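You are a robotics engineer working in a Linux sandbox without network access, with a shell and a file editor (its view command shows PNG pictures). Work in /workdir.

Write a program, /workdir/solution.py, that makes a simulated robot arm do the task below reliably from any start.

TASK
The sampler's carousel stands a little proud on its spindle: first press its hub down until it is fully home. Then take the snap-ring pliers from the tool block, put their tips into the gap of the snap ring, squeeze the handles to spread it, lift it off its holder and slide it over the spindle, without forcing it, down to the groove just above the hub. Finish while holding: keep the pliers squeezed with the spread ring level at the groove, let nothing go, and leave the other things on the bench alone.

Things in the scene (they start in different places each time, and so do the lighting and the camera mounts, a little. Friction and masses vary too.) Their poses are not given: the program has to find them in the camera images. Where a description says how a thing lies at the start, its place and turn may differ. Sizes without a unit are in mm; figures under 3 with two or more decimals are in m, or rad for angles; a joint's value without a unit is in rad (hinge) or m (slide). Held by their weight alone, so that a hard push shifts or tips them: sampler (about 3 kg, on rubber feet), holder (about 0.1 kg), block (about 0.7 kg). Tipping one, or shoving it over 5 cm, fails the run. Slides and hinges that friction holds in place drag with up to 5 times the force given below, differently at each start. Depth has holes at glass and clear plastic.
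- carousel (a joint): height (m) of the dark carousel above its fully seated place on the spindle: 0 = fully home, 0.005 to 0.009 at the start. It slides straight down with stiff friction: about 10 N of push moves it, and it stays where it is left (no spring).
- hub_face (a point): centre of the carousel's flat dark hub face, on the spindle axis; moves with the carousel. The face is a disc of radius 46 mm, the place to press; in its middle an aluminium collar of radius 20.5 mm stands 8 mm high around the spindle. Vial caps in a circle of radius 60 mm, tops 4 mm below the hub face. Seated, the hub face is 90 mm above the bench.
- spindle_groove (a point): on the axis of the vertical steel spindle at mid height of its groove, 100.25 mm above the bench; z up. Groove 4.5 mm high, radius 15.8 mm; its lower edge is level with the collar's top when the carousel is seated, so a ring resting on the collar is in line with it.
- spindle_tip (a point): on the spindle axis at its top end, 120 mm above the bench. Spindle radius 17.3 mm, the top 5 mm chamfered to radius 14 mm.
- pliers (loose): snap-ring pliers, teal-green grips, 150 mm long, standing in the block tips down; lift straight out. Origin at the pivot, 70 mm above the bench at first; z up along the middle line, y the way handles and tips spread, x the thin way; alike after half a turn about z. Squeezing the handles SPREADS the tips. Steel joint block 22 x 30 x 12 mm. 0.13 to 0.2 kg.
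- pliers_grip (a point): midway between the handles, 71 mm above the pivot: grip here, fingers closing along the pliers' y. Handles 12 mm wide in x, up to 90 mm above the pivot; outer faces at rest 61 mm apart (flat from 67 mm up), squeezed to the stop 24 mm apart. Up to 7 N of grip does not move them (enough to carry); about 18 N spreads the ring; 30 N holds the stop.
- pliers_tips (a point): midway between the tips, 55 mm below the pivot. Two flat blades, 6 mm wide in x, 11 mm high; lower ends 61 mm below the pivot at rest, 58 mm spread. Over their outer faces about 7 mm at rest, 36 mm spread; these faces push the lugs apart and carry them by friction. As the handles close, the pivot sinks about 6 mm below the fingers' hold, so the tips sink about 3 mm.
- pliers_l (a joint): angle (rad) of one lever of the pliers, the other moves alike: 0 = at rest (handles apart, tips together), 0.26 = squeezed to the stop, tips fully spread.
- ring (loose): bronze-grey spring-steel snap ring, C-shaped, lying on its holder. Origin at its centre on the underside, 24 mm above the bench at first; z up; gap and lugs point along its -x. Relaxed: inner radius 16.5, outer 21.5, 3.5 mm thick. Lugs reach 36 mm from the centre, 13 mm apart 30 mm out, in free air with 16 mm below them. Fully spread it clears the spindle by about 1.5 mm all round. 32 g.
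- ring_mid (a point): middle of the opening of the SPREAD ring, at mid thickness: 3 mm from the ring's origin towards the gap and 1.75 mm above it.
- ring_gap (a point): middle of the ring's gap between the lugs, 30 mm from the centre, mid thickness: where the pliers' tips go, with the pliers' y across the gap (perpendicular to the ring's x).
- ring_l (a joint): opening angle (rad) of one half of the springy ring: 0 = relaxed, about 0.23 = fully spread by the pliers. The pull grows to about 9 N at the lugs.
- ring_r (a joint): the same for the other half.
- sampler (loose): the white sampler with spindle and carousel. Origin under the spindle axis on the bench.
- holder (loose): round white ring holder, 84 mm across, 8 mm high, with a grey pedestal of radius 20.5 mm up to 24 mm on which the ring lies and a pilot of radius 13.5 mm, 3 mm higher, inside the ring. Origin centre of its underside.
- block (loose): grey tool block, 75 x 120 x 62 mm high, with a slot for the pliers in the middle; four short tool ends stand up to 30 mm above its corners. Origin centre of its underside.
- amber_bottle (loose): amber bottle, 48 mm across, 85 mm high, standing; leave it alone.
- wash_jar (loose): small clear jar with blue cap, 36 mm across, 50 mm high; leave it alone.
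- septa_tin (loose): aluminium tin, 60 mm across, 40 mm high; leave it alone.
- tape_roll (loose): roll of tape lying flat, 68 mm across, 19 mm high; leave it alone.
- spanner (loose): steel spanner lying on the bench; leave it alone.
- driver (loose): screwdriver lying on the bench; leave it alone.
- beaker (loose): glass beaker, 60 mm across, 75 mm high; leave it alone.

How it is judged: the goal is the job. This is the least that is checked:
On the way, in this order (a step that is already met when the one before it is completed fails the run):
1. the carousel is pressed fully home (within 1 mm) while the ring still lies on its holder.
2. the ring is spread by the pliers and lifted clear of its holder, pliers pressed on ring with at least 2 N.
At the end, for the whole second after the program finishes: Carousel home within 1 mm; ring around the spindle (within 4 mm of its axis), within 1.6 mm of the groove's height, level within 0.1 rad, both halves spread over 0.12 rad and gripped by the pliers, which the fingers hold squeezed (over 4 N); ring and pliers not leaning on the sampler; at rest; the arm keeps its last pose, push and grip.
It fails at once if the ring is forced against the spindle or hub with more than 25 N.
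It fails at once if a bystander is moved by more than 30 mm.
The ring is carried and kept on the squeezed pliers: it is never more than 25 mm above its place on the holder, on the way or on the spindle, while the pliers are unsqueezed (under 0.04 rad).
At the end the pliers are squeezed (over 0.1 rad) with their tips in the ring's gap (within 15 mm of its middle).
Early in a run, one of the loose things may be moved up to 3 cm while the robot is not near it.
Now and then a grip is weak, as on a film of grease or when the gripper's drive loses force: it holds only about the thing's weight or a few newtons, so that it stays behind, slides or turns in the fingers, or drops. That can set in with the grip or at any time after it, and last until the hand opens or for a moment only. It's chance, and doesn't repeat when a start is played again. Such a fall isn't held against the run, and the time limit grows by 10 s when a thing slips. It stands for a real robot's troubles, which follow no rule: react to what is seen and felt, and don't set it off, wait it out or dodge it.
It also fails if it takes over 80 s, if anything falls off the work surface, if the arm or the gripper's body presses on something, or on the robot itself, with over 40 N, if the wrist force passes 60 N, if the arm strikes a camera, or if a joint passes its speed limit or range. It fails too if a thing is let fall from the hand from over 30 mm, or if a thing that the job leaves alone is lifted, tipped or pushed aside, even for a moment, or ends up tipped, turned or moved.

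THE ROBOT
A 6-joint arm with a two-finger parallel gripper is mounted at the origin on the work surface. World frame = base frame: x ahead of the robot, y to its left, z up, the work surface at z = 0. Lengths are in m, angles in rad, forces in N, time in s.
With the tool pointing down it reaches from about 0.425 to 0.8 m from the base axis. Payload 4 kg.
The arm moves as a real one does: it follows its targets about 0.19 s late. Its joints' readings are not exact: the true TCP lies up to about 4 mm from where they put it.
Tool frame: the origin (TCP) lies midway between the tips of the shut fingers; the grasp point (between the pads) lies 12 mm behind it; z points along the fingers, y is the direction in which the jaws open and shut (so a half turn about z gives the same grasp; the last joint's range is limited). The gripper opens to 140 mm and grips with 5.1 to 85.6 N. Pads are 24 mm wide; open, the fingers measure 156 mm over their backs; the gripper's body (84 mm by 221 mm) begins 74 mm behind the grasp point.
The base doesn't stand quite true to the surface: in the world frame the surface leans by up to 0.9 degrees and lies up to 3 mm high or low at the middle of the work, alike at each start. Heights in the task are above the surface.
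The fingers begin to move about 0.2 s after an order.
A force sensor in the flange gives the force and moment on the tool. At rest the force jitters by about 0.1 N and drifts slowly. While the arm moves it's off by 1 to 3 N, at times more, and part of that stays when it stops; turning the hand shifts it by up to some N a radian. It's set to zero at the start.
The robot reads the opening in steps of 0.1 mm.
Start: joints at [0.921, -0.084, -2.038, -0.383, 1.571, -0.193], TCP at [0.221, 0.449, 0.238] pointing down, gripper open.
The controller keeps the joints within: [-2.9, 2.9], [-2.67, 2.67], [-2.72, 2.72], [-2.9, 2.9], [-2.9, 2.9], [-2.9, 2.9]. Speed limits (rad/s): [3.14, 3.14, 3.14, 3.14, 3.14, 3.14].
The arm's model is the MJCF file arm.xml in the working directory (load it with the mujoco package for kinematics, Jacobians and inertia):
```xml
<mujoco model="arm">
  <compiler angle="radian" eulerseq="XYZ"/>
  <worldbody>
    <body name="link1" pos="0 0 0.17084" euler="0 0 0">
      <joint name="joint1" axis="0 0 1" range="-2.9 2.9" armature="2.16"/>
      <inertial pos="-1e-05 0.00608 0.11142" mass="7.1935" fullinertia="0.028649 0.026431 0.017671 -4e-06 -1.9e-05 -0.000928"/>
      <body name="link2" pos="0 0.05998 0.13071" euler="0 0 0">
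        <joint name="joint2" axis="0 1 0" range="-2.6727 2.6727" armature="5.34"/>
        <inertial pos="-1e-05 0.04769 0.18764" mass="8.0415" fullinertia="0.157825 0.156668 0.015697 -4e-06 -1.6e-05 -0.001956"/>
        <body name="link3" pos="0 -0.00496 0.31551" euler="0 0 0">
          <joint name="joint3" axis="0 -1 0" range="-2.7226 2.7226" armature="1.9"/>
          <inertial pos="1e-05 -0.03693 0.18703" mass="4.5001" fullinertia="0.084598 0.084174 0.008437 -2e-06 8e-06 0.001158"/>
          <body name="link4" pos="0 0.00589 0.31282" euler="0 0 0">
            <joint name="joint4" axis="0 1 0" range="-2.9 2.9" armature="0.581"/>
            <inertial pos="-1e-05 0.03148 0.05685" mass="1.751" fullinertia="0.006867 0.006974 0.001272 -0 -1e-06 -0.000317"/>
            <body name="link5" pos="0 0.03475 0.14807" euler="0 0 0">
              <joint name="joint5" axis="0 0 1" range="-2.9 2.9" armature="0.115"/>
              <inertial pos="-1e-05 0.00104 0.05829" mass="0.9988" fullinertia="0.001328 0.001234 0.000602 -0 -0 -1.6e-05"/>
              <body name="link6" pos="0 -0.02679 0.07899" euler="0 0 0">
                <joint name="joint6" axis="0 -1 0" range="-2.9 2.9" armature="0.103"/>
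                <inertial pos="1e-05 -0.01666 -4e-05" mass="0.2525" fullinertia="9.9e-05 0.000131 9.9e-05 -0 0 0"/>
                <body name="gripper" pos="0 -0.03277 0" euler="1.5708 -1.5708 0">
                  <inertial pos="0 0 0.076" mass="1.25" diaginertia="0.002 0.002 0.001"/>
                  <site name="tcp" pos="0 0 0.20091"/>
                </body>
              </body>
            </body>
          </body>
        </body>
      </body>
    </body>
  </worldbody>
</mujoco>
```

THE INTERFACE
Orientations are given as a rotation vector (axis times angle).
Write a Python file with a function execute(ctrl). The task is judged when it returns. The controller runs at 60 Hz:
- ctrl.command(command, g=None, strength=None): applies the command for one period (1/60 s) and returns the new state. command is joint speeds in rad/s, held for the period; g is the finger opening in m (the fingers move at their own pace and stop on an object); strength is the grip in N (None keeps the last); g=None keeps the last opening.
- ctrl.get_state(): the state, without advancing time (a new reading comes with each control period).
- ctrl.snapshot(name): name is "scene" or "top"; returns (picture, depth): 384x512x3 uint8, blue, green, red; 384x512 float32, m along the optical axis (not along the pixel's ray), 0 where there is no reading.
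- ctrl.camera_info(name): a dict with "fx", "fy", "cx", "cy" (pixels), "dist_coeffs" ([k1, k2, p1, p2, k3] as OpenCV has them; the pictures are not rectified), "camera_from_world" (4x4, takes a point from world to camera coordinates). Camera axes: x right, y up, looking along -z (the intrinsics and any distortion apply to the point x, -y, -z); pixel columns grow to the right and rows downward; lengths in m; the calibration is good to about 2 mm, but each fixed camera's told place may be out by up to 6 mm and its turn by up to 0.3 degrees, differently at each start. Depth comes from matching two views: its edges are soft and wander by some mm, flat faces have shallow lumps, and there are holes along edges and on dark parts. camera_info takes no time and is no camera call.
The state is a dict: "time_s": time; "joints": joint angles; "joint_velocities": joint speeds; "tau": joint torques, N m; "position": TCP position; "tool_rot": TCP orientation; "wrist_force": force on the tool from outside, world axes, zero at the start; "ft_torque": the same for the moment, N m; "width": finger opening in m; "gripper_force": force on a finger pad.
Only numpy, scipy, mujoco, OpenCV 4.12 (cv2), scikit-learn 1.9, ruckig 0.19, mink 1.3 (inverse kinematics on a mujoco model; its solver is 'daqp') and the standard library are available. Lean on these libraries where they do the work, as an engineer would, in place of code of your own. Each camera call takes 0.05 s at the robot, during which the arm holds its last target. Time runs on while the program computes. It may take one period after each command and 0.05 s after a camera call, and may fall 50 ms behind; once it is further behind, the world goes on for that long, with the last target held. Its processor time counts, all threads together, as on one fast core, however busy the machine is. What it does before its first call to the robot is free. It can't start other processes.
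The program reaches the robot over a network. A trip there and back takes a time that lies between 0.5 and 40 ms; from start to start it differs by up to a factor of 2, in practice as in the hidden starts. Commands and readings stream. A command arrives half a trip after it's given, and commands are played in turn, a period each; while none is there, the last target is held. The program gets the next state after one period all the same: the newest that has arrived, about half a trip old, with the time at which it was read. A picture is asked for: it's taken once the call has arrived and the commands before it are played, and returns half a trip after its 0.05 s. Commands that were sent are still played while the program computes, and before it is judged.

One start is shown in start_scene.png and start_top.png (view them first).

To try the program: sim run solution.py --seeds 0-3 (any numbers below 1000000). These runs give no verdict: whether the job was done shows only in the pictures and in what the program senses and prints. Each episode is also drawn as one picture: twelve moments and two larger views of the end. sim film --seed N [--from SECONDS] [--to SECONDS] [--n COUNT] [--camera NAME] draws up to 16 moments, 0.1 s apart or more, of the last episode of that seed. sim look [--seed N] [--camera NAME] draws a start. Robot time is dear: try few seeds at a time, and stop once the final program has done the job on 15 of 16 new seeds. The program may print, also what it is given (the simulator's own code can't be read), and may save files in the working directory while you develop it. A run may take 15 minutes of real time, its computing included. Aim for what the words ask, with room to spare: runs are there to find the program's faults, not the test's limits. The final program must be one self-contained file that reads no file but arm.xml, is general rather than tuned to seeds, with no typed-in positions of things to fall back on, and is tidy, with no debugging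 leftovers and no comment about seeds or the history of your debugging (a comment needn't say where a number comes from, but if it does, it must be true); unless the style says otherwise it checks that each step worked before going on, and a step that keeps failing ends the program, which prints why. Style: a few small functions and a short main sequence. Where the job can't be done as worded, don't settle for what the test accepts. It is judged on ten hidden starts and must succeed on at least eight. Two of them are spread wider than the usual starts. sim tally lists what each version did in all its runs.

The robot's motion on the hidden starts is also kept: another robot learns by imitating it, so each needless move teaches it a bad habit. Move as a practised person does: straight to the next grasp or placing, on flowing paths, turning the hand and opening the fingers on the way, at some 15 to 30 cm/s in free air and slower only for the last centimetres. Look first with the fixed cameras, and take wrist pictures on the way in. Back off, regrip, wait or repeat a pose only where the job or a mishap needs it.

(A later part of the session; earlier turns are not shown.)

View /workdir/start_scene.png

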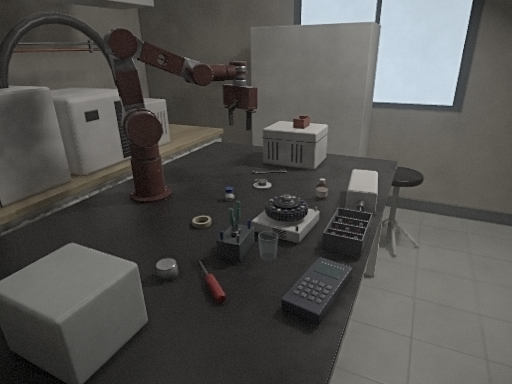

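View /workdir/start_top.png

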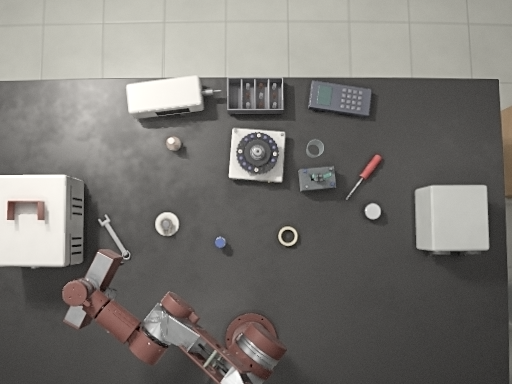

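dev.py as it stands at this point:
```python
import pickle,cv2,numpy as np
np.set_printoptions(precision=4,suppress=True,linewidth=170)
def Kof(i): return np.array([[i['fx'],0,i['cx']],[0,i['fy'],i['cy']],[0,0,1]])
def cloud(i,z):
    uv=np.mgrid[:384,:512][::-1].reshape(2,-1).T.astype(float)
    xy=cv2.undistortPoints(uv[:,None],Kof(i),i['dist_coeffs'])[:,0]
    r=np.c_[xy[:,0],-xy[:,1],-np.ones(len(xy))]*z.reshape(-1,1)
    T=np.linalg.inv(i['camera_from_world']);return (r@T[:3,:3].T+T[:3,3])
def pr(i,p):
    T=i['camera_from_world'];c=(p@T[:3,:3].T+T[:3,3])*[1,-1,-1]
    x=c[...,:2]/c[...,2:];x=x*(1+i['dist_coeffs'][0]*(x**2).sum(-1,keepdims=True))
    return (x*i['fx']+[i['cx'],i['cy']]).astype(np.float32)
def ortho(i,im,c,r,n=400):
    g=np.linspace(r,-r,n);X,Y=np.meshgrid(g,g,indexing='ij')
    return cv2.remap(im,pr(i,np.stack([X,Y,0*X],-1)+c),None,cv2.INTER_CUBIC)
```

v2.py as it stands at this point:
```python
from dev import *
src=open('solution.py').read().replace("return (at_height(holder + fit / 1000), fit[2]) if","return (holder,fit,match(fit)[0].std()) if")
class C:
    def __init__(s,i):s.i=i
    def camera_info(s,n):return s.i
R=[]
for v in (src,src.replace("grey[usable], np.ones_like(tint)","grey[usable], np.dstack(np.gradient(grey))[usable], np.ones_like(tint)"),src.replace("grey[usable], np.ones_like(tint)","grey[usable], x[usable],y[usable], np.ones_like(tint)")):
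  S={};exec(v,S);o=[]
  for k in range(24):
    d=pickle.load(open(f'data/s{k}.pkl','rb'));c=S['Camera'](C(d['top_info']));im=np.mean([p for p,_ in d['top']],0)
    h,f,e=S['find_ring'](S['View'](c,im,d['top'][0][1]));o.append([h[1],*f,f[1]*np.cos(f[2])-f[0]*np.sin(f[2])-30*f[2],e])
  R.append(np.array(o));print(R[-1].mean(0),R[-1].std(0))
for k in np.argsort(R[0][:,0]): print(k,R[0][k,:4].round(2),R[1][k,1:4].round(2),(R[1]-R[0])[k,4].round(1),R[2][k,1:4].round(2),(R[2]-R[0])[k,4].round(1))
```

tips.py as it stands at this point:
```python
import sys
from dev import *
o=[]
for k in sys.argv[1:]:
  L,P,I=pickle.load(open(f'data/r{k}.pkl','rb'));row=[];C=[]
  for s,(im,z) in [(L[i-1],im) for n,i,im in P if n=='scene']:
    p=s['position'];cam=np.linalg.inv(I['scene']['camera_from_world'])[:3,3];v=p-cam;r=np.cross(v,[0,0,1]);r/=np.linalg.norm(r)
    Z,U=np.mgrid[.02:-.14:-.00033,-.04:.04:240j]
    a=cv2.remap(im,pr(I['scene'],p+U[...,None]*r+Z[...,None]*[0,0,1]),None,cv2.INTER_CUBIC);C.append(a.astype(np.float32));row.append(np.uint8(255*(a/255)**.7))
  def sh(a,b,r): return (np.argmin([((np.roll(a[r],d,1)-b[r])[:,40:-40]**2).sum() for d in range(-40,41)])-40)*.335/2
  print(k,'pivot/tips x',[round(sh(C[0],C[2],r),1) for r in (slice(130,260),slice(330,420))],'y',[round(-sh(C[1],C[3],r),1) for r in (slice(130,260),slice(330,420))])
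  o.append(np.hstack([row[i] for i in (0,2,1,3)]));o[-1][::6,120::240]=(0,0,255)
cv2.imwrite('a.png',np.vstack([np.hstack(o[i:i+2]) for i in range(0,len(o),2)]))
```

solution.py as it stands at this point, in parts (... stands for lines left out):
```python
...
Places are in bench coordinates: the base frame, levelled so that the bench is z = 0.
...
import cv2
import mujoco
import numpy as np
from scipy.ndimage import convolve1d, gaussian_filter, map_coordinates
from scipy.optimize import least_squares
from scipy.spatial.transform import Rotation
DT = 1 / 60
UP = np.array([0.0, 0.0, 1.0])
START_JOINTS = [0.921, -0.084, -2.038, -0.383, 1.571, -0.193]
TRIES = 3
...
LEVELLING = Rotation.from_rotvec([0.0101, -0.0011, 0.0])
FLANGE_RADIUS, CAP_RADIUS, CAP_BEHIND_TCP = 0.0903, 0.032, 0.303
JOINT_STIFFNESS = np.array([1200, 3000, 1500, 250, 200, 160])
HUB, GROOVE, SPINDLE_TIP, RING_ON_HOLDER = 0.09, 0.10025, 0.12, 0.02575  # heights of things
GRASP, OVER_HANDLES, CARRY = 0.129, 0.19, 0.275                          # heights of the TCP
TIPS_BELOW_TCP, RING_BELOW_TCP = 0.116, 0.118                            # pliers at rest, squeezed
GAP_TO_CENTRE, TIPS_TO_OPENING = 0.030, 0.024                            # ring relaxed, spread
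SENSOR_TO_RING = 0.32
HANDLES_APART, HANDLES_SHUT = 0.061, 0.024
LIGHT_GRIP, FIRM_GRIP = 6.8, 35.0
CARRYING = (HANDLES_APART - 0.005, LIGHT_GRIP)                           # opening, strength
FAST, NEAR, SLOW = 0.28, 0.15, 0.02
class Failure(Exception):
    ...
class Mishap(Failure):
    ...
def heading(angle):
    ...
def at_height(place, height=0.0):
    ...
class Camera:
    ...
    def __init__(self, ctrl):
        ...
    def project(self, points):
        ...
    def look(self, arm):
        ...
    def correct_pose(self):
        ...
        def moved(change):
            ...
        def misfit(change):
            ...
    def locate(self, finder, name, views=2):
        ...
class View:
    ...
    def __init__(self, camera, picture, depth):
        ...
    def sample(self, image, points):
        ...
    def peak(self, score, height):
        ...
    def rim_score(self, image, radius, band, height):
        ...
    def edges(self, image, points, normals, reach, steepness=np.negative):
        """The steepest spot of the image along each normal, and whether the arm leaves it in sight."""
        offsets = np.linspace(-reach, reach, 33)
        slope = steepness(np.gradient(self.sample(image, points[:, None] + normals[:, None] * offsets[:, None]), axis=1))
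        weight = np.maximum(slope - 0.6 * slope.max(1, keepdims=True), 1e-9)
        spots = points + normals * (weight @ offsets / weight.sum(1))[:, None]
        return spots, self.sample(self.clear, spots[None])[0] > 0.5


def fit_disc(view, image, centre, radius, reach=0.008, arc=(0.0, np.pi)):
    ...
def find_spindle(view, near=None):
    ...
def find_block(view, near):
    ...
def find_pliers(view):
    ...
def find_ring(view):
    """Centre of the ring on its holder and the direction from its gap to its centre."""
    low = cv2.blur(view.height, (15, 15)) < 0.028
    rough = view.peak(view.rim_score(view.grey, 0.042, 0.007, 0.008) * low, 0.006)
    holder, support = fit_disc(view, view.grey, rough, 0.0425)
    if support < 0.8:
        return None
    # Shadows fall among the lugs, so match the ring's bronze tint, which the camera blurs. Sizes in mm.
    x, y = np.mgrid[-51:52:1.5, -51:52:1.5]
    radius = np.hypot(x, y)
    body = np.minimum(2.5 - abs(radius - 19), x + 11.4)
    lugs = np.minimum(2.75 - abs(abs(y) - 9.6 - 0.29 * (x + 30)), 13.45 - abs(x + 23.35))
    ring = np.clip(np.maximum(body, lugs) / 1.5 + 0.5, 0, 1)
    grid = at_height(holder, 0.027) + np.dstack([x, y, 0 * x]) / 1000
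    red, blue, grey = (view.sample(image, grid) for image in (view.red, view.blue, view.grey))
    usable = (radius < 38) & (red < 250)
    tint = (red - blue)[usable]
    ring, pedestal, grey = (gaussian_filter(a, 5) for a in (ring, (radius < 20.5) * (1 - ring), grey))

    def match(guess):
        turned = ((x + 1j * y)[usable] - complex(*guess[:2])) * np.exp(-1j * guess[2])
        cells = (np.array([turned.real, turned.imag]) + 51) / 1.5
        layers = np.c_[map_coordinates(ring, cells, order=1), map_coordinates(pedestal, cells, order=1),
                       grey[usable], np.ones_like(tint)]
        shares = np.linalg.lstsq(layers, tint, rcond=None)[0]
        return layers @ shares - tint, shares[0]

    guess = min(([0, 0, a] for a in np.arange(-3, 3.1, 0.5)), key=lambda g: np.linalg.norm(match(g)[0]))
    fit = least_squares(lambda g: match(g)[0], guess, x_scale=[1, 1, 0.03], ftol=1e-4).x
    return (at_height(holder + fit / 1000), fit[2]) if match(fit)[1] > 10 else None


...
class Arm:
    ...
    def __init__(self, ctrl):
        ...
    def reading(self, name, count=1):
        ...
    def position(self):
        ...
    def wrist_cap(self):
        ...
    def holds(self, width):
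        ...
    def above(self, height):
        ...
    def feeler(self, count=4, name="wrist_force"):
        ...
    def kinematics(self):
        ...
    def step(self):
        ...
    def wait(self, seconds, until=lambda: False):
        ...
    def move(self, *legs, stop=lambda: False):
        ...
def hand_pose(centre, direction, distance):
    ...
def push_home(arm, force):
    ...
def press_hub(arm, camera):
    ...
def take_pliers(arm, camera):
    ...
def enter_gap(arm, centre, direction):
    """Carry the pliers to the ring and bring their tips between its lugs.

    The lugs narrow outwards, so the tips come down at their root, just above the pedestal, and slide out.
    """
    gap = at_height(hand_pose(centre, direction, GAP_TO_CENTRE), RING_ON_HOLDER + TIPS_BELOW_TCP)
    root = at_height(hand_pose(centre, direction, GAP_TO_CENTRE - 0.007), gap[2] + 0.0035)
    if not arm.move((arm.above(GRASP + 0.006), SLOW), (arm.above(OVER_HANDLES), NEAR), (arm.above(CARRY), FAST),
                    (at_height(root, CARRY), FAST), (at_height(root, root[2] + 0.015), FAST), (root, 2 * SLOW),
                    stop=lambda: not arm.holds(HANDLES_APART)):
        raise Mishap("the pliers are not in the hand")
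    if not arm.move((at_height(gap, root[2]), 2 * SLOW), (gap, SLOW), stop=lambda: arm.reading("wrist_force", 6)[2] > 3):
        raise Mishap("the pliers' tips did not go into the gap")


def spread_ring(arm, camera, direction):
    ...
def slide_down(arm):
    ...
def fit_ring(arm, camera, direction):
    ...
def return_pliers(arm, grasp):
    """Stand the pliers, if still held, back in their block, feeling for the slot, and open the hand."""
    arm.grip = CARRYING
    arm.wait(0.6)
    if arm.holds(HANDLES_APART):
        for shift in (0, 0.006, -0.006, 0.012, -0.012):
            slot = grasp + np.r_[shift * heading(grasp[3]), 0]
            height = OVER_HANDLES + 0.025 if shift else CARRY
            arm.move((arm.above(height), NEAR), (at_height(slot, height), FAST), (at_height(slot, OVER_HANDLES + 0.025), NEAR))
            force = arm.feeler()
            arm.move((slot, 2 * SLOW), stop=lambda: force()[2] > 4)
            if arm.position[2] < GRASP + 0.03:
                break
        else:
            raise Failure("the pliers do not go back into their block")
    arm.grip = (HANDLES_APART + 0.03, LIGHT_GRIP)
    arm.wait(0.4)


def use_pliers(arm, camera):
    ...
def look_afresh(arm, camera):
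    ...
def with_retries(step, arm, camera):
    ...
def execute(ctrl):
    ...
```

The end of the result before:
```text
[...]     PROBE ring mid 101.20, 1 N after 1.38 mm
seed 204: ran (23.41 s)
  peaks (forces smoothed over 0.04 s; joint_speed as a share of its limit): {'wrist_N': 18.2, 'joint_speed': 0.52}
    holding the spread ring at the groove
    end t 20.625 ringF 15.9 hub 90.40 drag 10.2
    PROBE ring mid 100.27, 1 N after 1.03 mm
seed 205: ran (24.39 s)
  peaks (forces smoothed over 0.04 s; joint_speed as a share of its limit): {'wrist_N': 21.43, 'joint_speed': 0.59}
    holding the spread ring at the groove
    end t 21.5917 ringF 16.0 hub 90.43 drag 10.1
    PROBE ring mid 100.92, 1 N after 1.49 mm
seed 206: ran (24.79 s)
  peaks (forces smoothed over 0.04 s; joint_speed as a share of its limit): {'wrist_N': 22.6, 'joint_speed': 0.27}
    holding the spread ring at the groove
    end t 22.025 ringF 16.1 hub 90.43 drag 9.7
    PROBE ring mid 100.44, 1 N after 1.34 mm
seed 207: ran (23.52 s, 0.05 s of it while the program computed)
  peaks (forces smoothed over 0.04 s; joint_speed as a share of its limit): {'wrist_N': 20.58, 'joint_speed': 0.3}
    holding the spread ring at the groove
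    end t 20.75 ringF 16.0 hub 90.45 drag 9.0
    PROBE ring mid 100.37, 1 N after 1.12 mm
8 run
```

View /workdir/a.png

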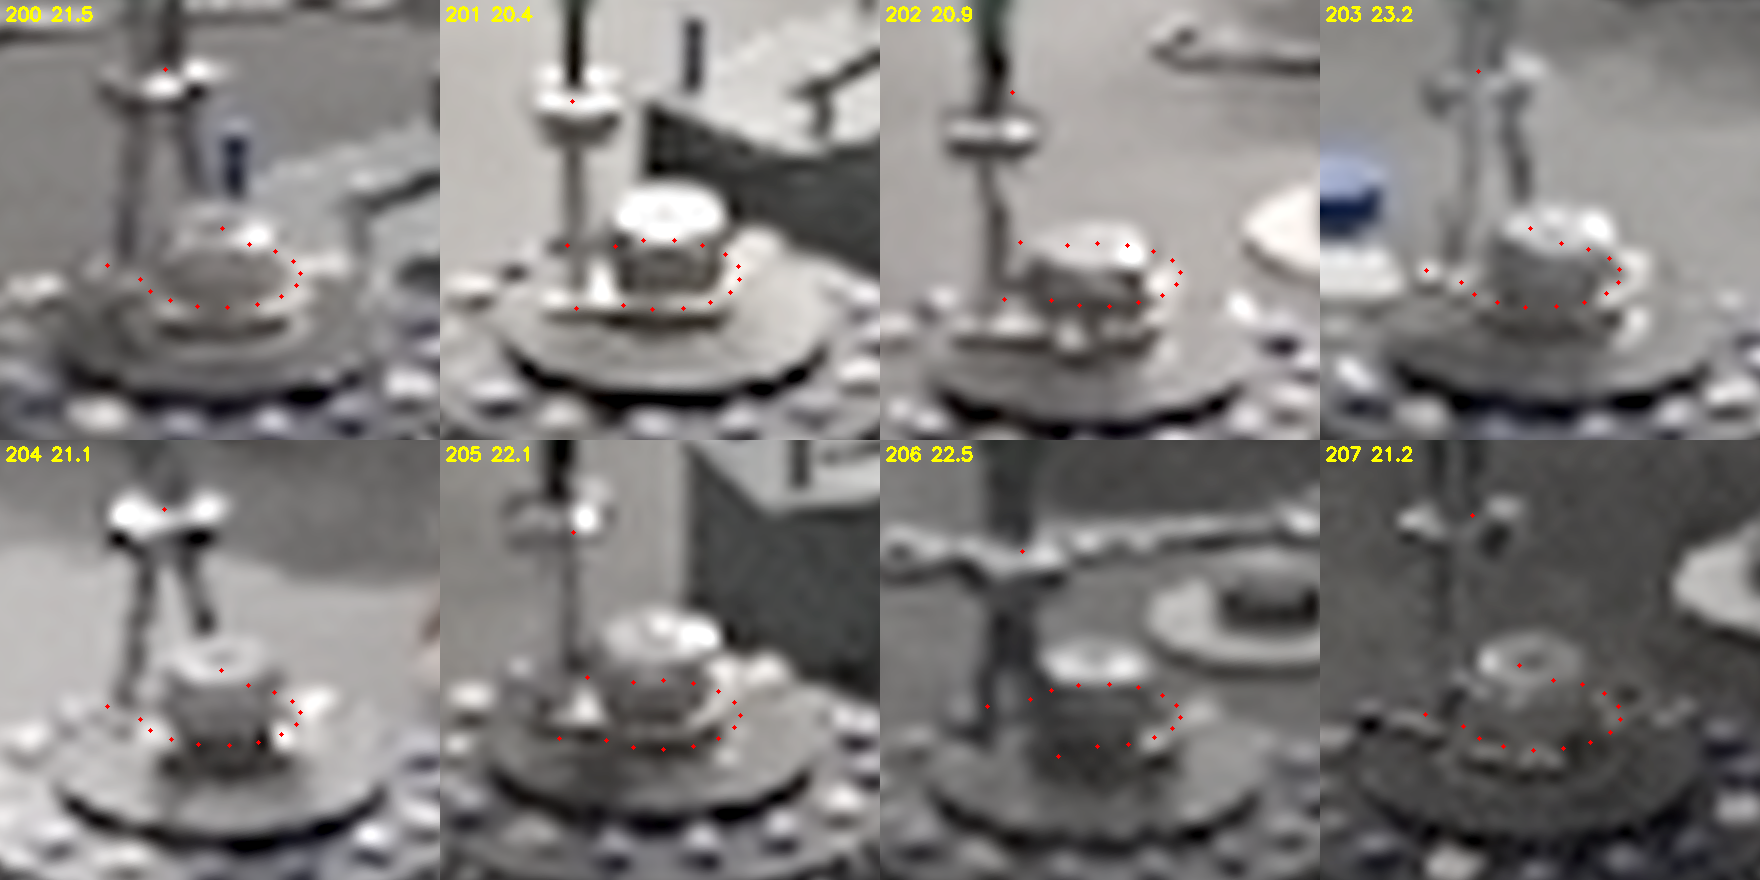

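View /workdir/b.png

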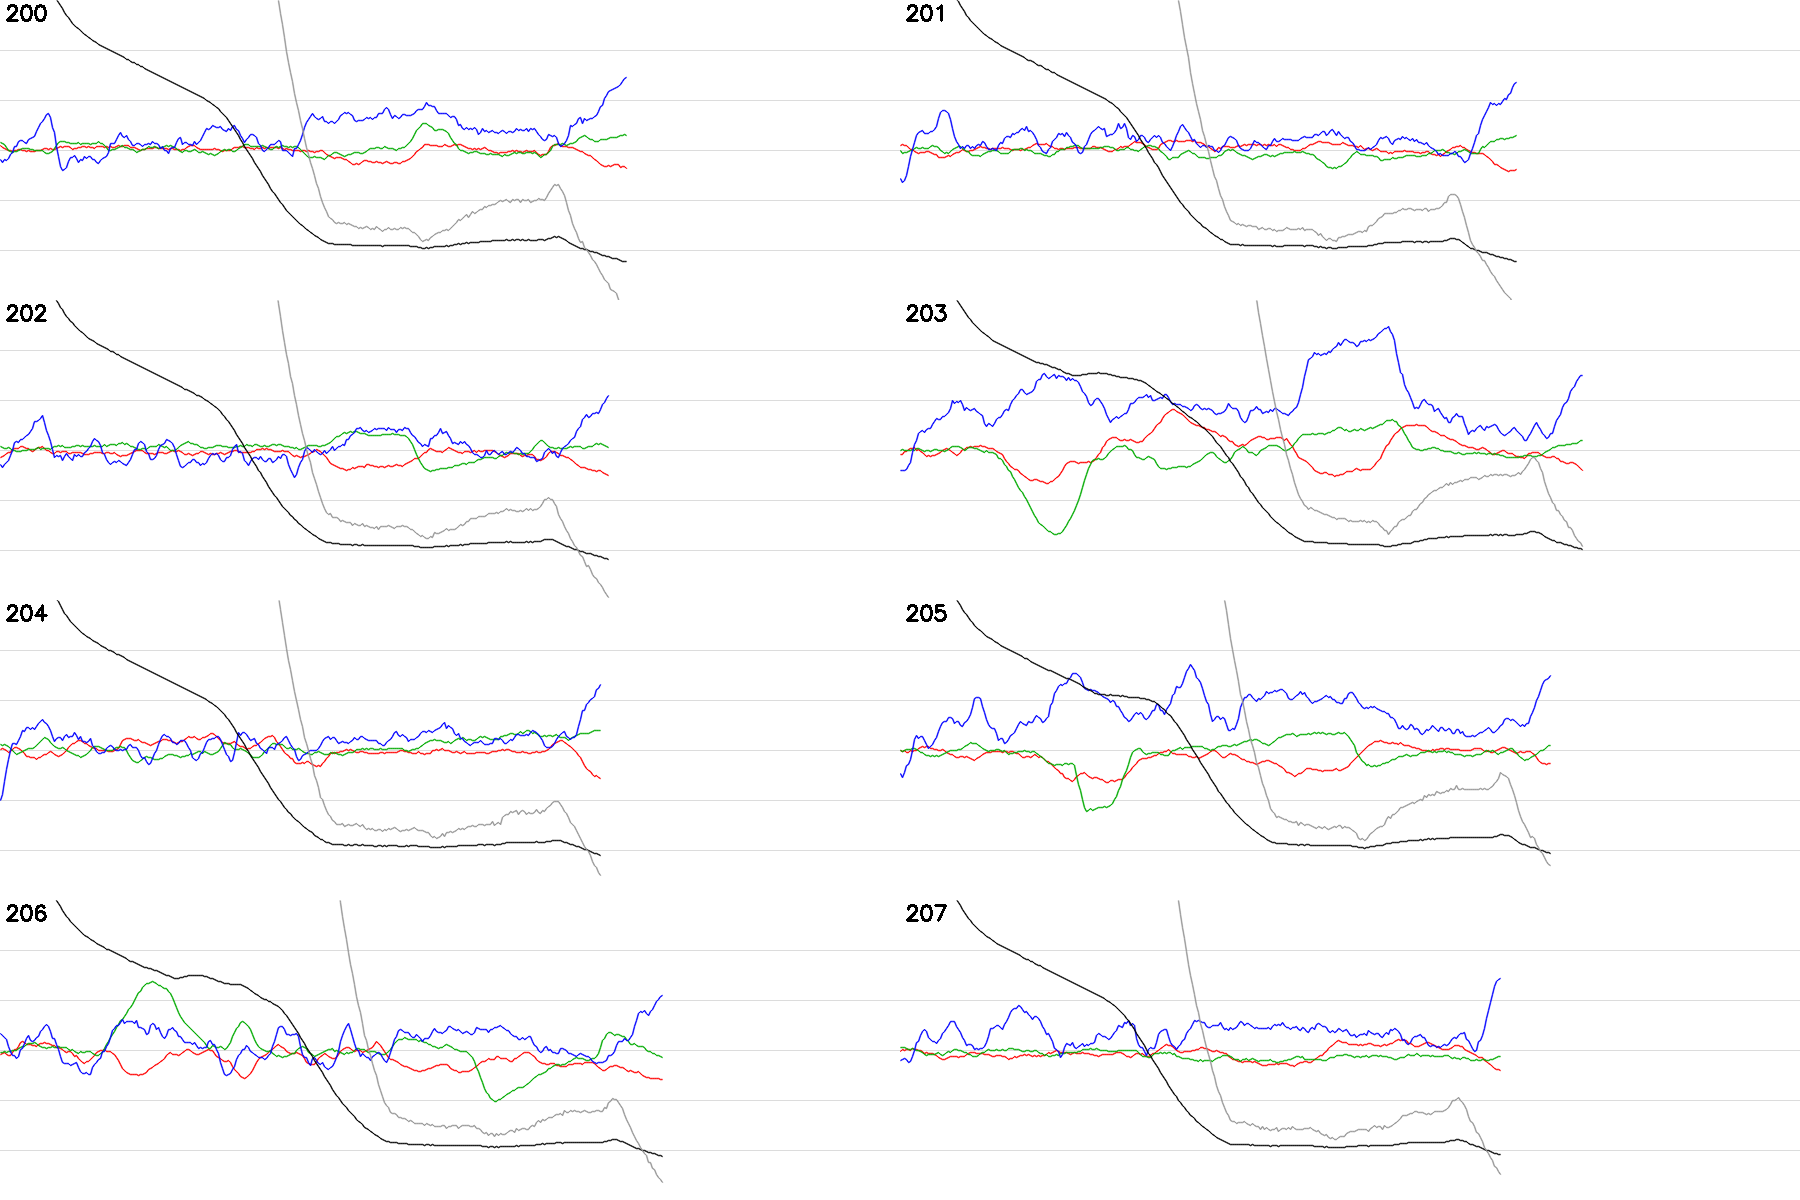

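```bash
cd /workdir; sim run solution.py --seeds 208-215 | grep -v printed; cat > v2.py <<'E'
from dev import *
import glob,os
S={};exec(open('solution.py').read().replace("    return (at_height(holder + fit / 1000), fit[2]) if match(fit)[1] > 10 else None","    return round(float(match(fit)[1]),1),holder"),S)
class C:
    def __init__(s,i):s.i=i
    def camera_info(s,n):return s.i
o=[]
for k in [*range(100,108),*range(200,208)]:
    L,P,I=pickle.load(open(f'data/r{k}.pkl','rb'));c=S['Camera'](C(I['top']));T=[im for n,i,im in P if n=='top']
    a,b=[S['find_ring'](S['View'](c,*T[i])) for i in (2,4)];print(k,a[0],b and (b[0],round(float(np.linalg.norm(a[1]-b[1])*1e3),1)))
    if k>=200: o.append(cv2.resize(np.dstack([T[0][0][...,1],T[0][0][...,1],T[-1][0][...,1]])[70:290,90:420],None,fx=1.45,fy=1.45))
cv2.imwrite('b.png',np.vstack([np.hstack(o[:4]),np.hstack(o[4:])]))
F=[cv2.imread(max(glob.glob(f'pics/film_*_{k}.png'),key=os.path.getmtime)) for k in range(208,216)];print(F[0].shape)
h=F[0].shape[0];F=[cv2.resize(f[int(h*.6):],None,fx=.8,fy=.8,interpolation=cv2.INTER_AREA) for f in F]
cv2.imwrite('a.png',np.vstack([np.hstack(F[i:i+2]) for i in range(0,8,2)]))
E
python v2.py
```

View /workdir/a.png

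View /workdir/b.png

```text
seed 208: ran (22.94 s)
  peaks (forces smoothed over 0.04 s; joint_speed as a share of its limit): {'wrist_N': 25.75, 'joint_speed': 0.25}
    holding the spread ring at the groove
seed 209: ran (21.87 s)
  peaks (forces smoothed over 0.04 s; joint_speed as a share of its limit): {'wrist_N': 20.68, 'joint_speed': 0.37}
    holding the spread ring at the groove
seed 210: ran (21.76 s)
  peaks (forces smoothed over 0.04 s; joint_speed as a share of its limit): {'wrist_N': 28.84, 'joint_speed': 0.36}
    holding the spread ring at the groove
seed 211: ran (23.46 s)
  peaks (forces smoothed over 0.04 s; joint_speed as a share of its limit): {'wrist_N': 21.91, 'joint_speed': 0.51}
    holding the spread ring at the groove
seed 212: ran (23.32 s)
  peaks (forces smoothed over 0.04 s; joint_speed as a share of its limit): {'wrist_N': 21.41, 'joint_speed': 0.27}
    holding the spread ring at the groove
seed 213: ran (22.08 s)
  peaks (forces smoothed over 0.04 s; joint_speed as a share of its limit): {'wrist_N': 22.03, 'joint_speed': 0.62}
    holding the spread ring at the groove
seed 214: ran (22.06 s)
  peaks (forces smoothed over 0.04 s; joint_speed as a share of its limit): {'wrist_N': 21.44, 'joint_speed': 0.27}
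    holding the spread ring at the groove
seed 215: ran (22.52 s)
  peaks (forces smoothed over 0.04 s; joint_speed as a share of its limit): {'wrist_N': 20.48, 'joint_speed': 0.56}
    holding the spread ring at the groove
seed 208 drawn, picture: /workdir/pics/film_108_208.png
seed 209 drawn, picture: /workdir/pics/film_108_209.png
seed 210 drawn, picture: /workdir/pics/film_108_210.png
seed 211 drawn, picture: /workdir/pics/film_108_211.png
seed 212 drawn, picture: /workdir/pics/film_108_212.png
seed 213 drawn, picture: /workdir/pics/film_108_213.png
seed 214 drawn, picture: /workdir/pics/film_108_214.png
seed 215 drawn, picture: /workdir/pics/film_108_215.png
8 run
100 18.7 (-1.7, 0.1)
101 24.2 (-1.4, 0.1)
102 24.0 (-3.3, 0.1)
103 17.6 (-2.1, 0.1)
104 23.1 (-0.5, 2.3)
105 24.3 (-2.8, 0.1)
106 20.3 (-2.2, 0.0)
107 23.6 (-1.7, 0.1)
200 22.8 (-1.8, 0.1)
201 19.9 (-2.2, 0.2)
202 22.8 (-5.1, 0.2)
203 22.0 (-2.6, 2.2)
204 17.4 (-2.5, 0.2)
205 22.6 (-2.6, 0.5)
206 20.7 (-2.5, 0.1)
207 27.0 (-2.1, 0.2)
(1125, 1200, 3)
```

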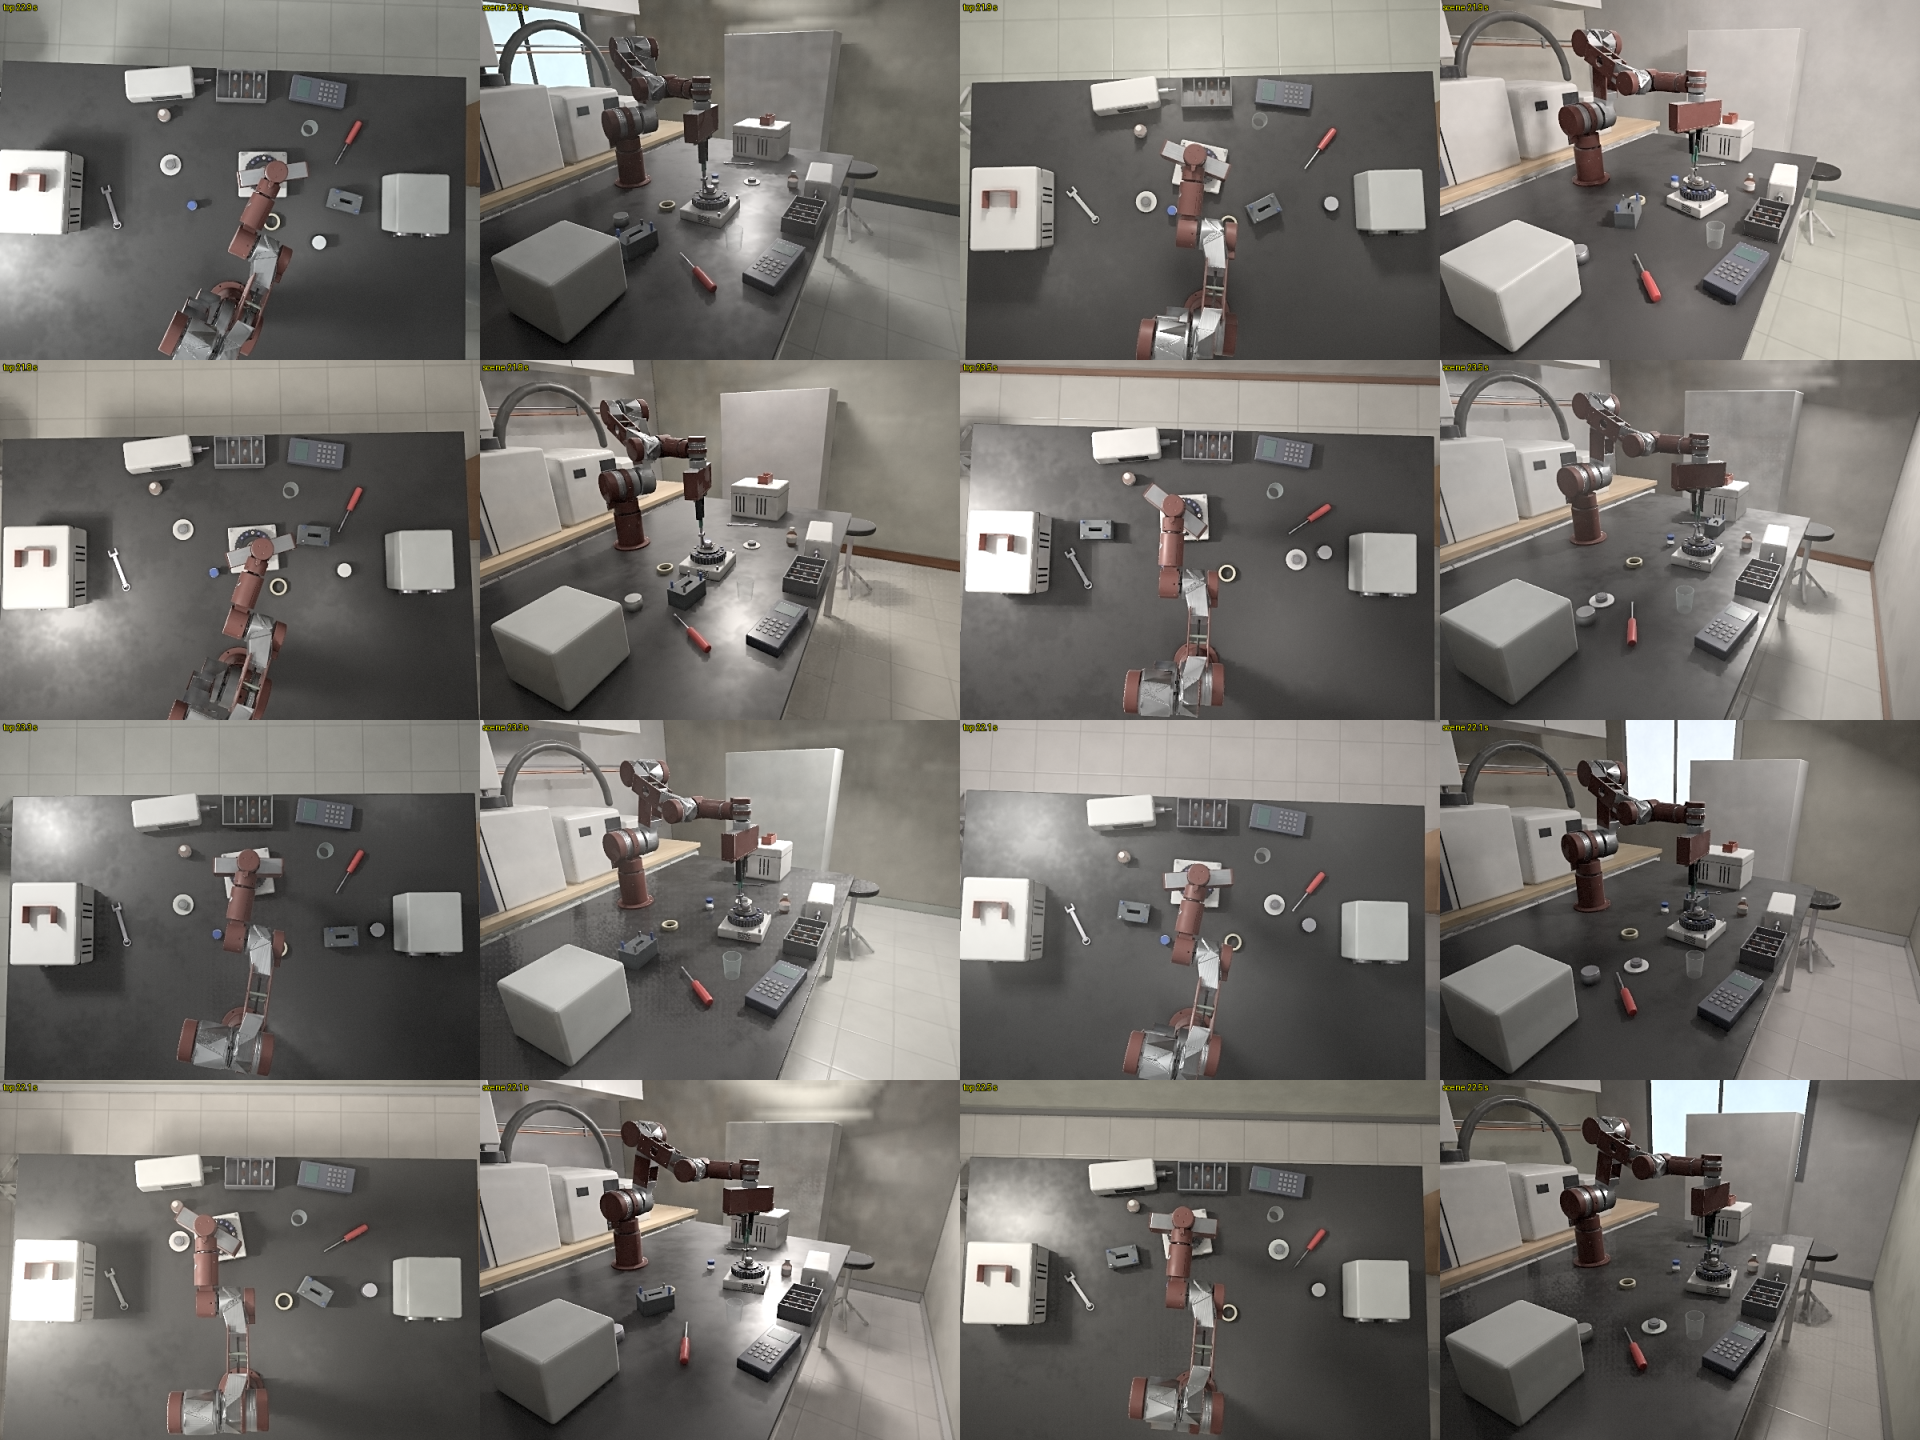

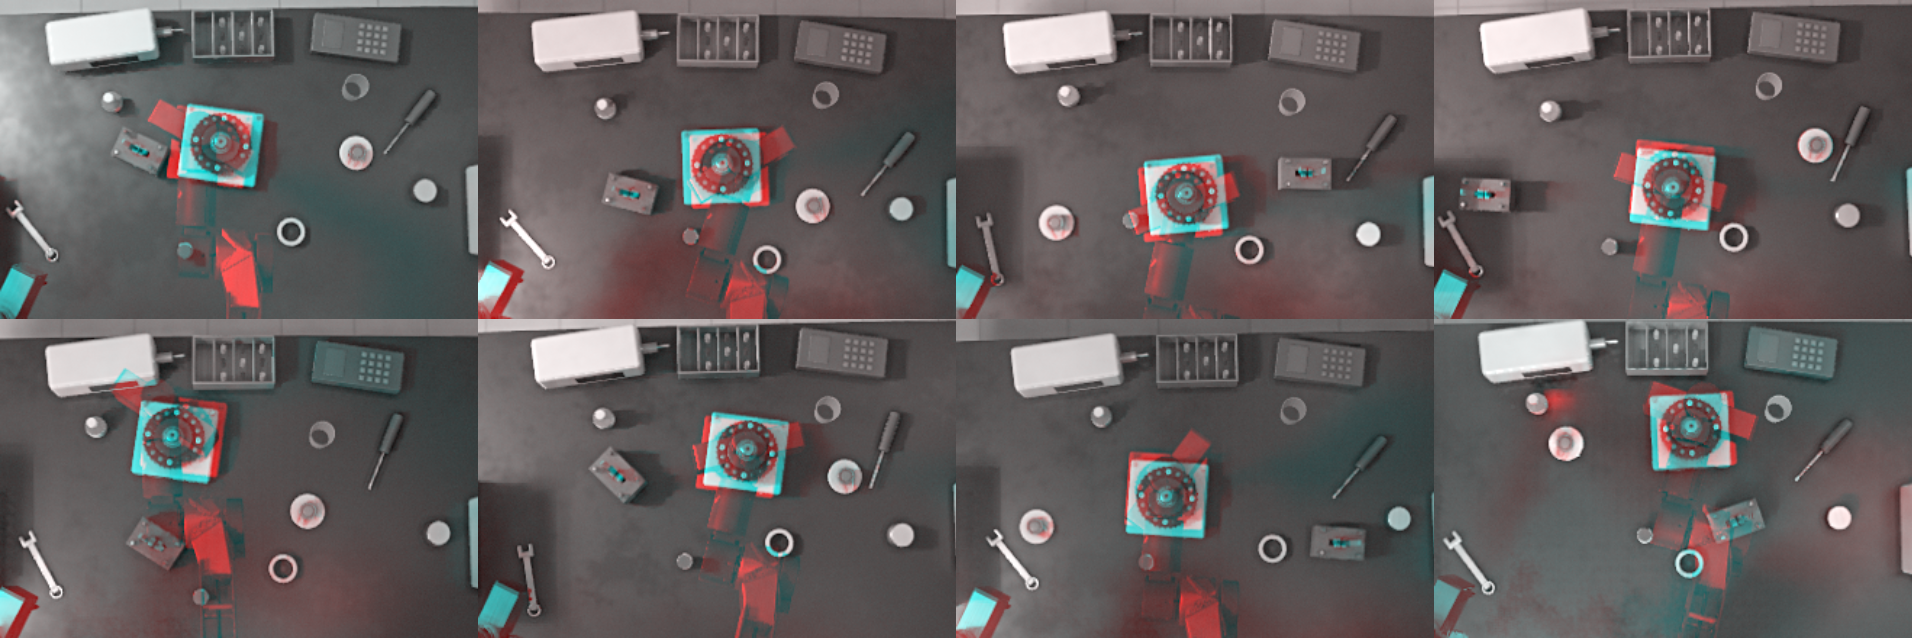

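```bash
cd /workdir; python - <<'E'
import ast
o=s=open('solution.py').read()
s=s.replace("offsets[:, None]), axis=1))","offsets[:, None]),\n                                      axis=1))")
s=s.replace("(gap, SLOW), stop=","(gap, SLOW),\n                    stop=")
s=s.replace("FAST), (at_height(slot, OVER_HANDLES + 0.025), NEAR))","FAST),\n                     (at_height(slot, OVER_HANDLES + 0.025), NEAR))")
assert ast.dump(ast.parse(o))==ast.dump(ast.parse(s));open('solution.py','w').write(s);print('same program')
E
grep -n -i -e dbg -e seed -e 'open(' solution.py; mkdir -p dev; for f in *.py *.sh *.txt a.png b.png h.png s.png data; do [ $f = solution.py ] || mv $f dev/; done; rm -rf __pycache__; ls; sim tally | tail -14
```

```text
same program
arm.xml
dev
pics
solution.py
start_scene.png
start_top.png
version 1, grab.py: 8 runs, on seeds 0-7; peak wrist force 0 N, highest fall 0 mm, largest shift of a thing to be left alone 0 mm
version 2, grab.py: 16 runs, on seeds 8-23; peak wrist force 0 N, highest fall 0 mm, largest shift of a thing to be left alone 0 mm
version 3, e1.py: 1 runs, on seeds 0; peak wrist force 60 N, highest fall 0 mm, largest shift of a thing to be left alone 0 mm
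version 4, e1.py: 1 runs, on seeds 0; peak wrist force 59 N, highest fall 0 mm, largest shift of a thing to be left alone 0 mm
version 5, e2.py: 7 runs, on seeds 0-3; peak wrist force 50 N, highest fall 1 mm, largest shift of a thing to be left alone 0 mm
version 6, e3.py: 10 runs, on seeds 0-9; peak wrist force 0 N, highest fall 0 mm, largest shift of a thing to be left alone 0 mm
version 7, e4.py: 6 runs, on seeds 4-9; peak wrist force 16 N, highest fall 0 mm, largest shift of a thing to be left alone 4 mm
version 8, t.py: 8 runs, on seeds 4-11; peak wrist force 36 N, highest fall 1 mm, largest shift of a thing to be left alone 1 mm
version 9, e5.py: 6 runs, on seeds 10-15; peak wrist force 36 N, highest fall 0 mm, largest shift of a thing to be left alone 0 mm
version 10, t.py: 28 runs, on seeds 6-8,11-18,100-107,200-207; peak wrist force 39 N, highest fall 0 mm, largest shift of a thing to be left alone 3 mm
version 11, tf.py: 9 runs, on seeds 0,12-16; peak wrist force 57 N, highest fall 0 mm, largest shift of a thing to be left alone 4 mm
version 12, solution.py: 8 runs, on seeds 208-215; peak wrist force 29 N, highest fall 0 mm, largest shift of a thing to be left alone 1 mm
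The program as it stands hasn't run.
```

```bash
cd /workdir; sim run solution.py --seeds 216-217 | grep -v -e printed -e drawn; sim tally | tail -2
```

```text
seed 216: ran (23.11 s)
  peaks (forces smoothed over 0.04 s; joint_speed as a share of its limit): {'wrist_N': 19.83, 'joint_speed': 0.29}
    holding the spread ring at the groove
seed 217: ran (22.17 s)
  peaks (forces smoothed over 0.04 s; joint_speed as a share of its limit): {'wrist_N': 25.86, 'joint_speed': 0.63}
    holding the spread ring at the groove
2 run
version 12, solution.py: 8 runs, on seeds 208-215; peak wrist force 29 N, highest fall 0 mm, largest shift of a thing to be left alone 1 mm
version 13, solution.py as it stands: 2 runs, on seeds 216-217; peak wrist force 26 N, highest fall 0 mm, largest shift of a thing to be left alone 0 mm
```

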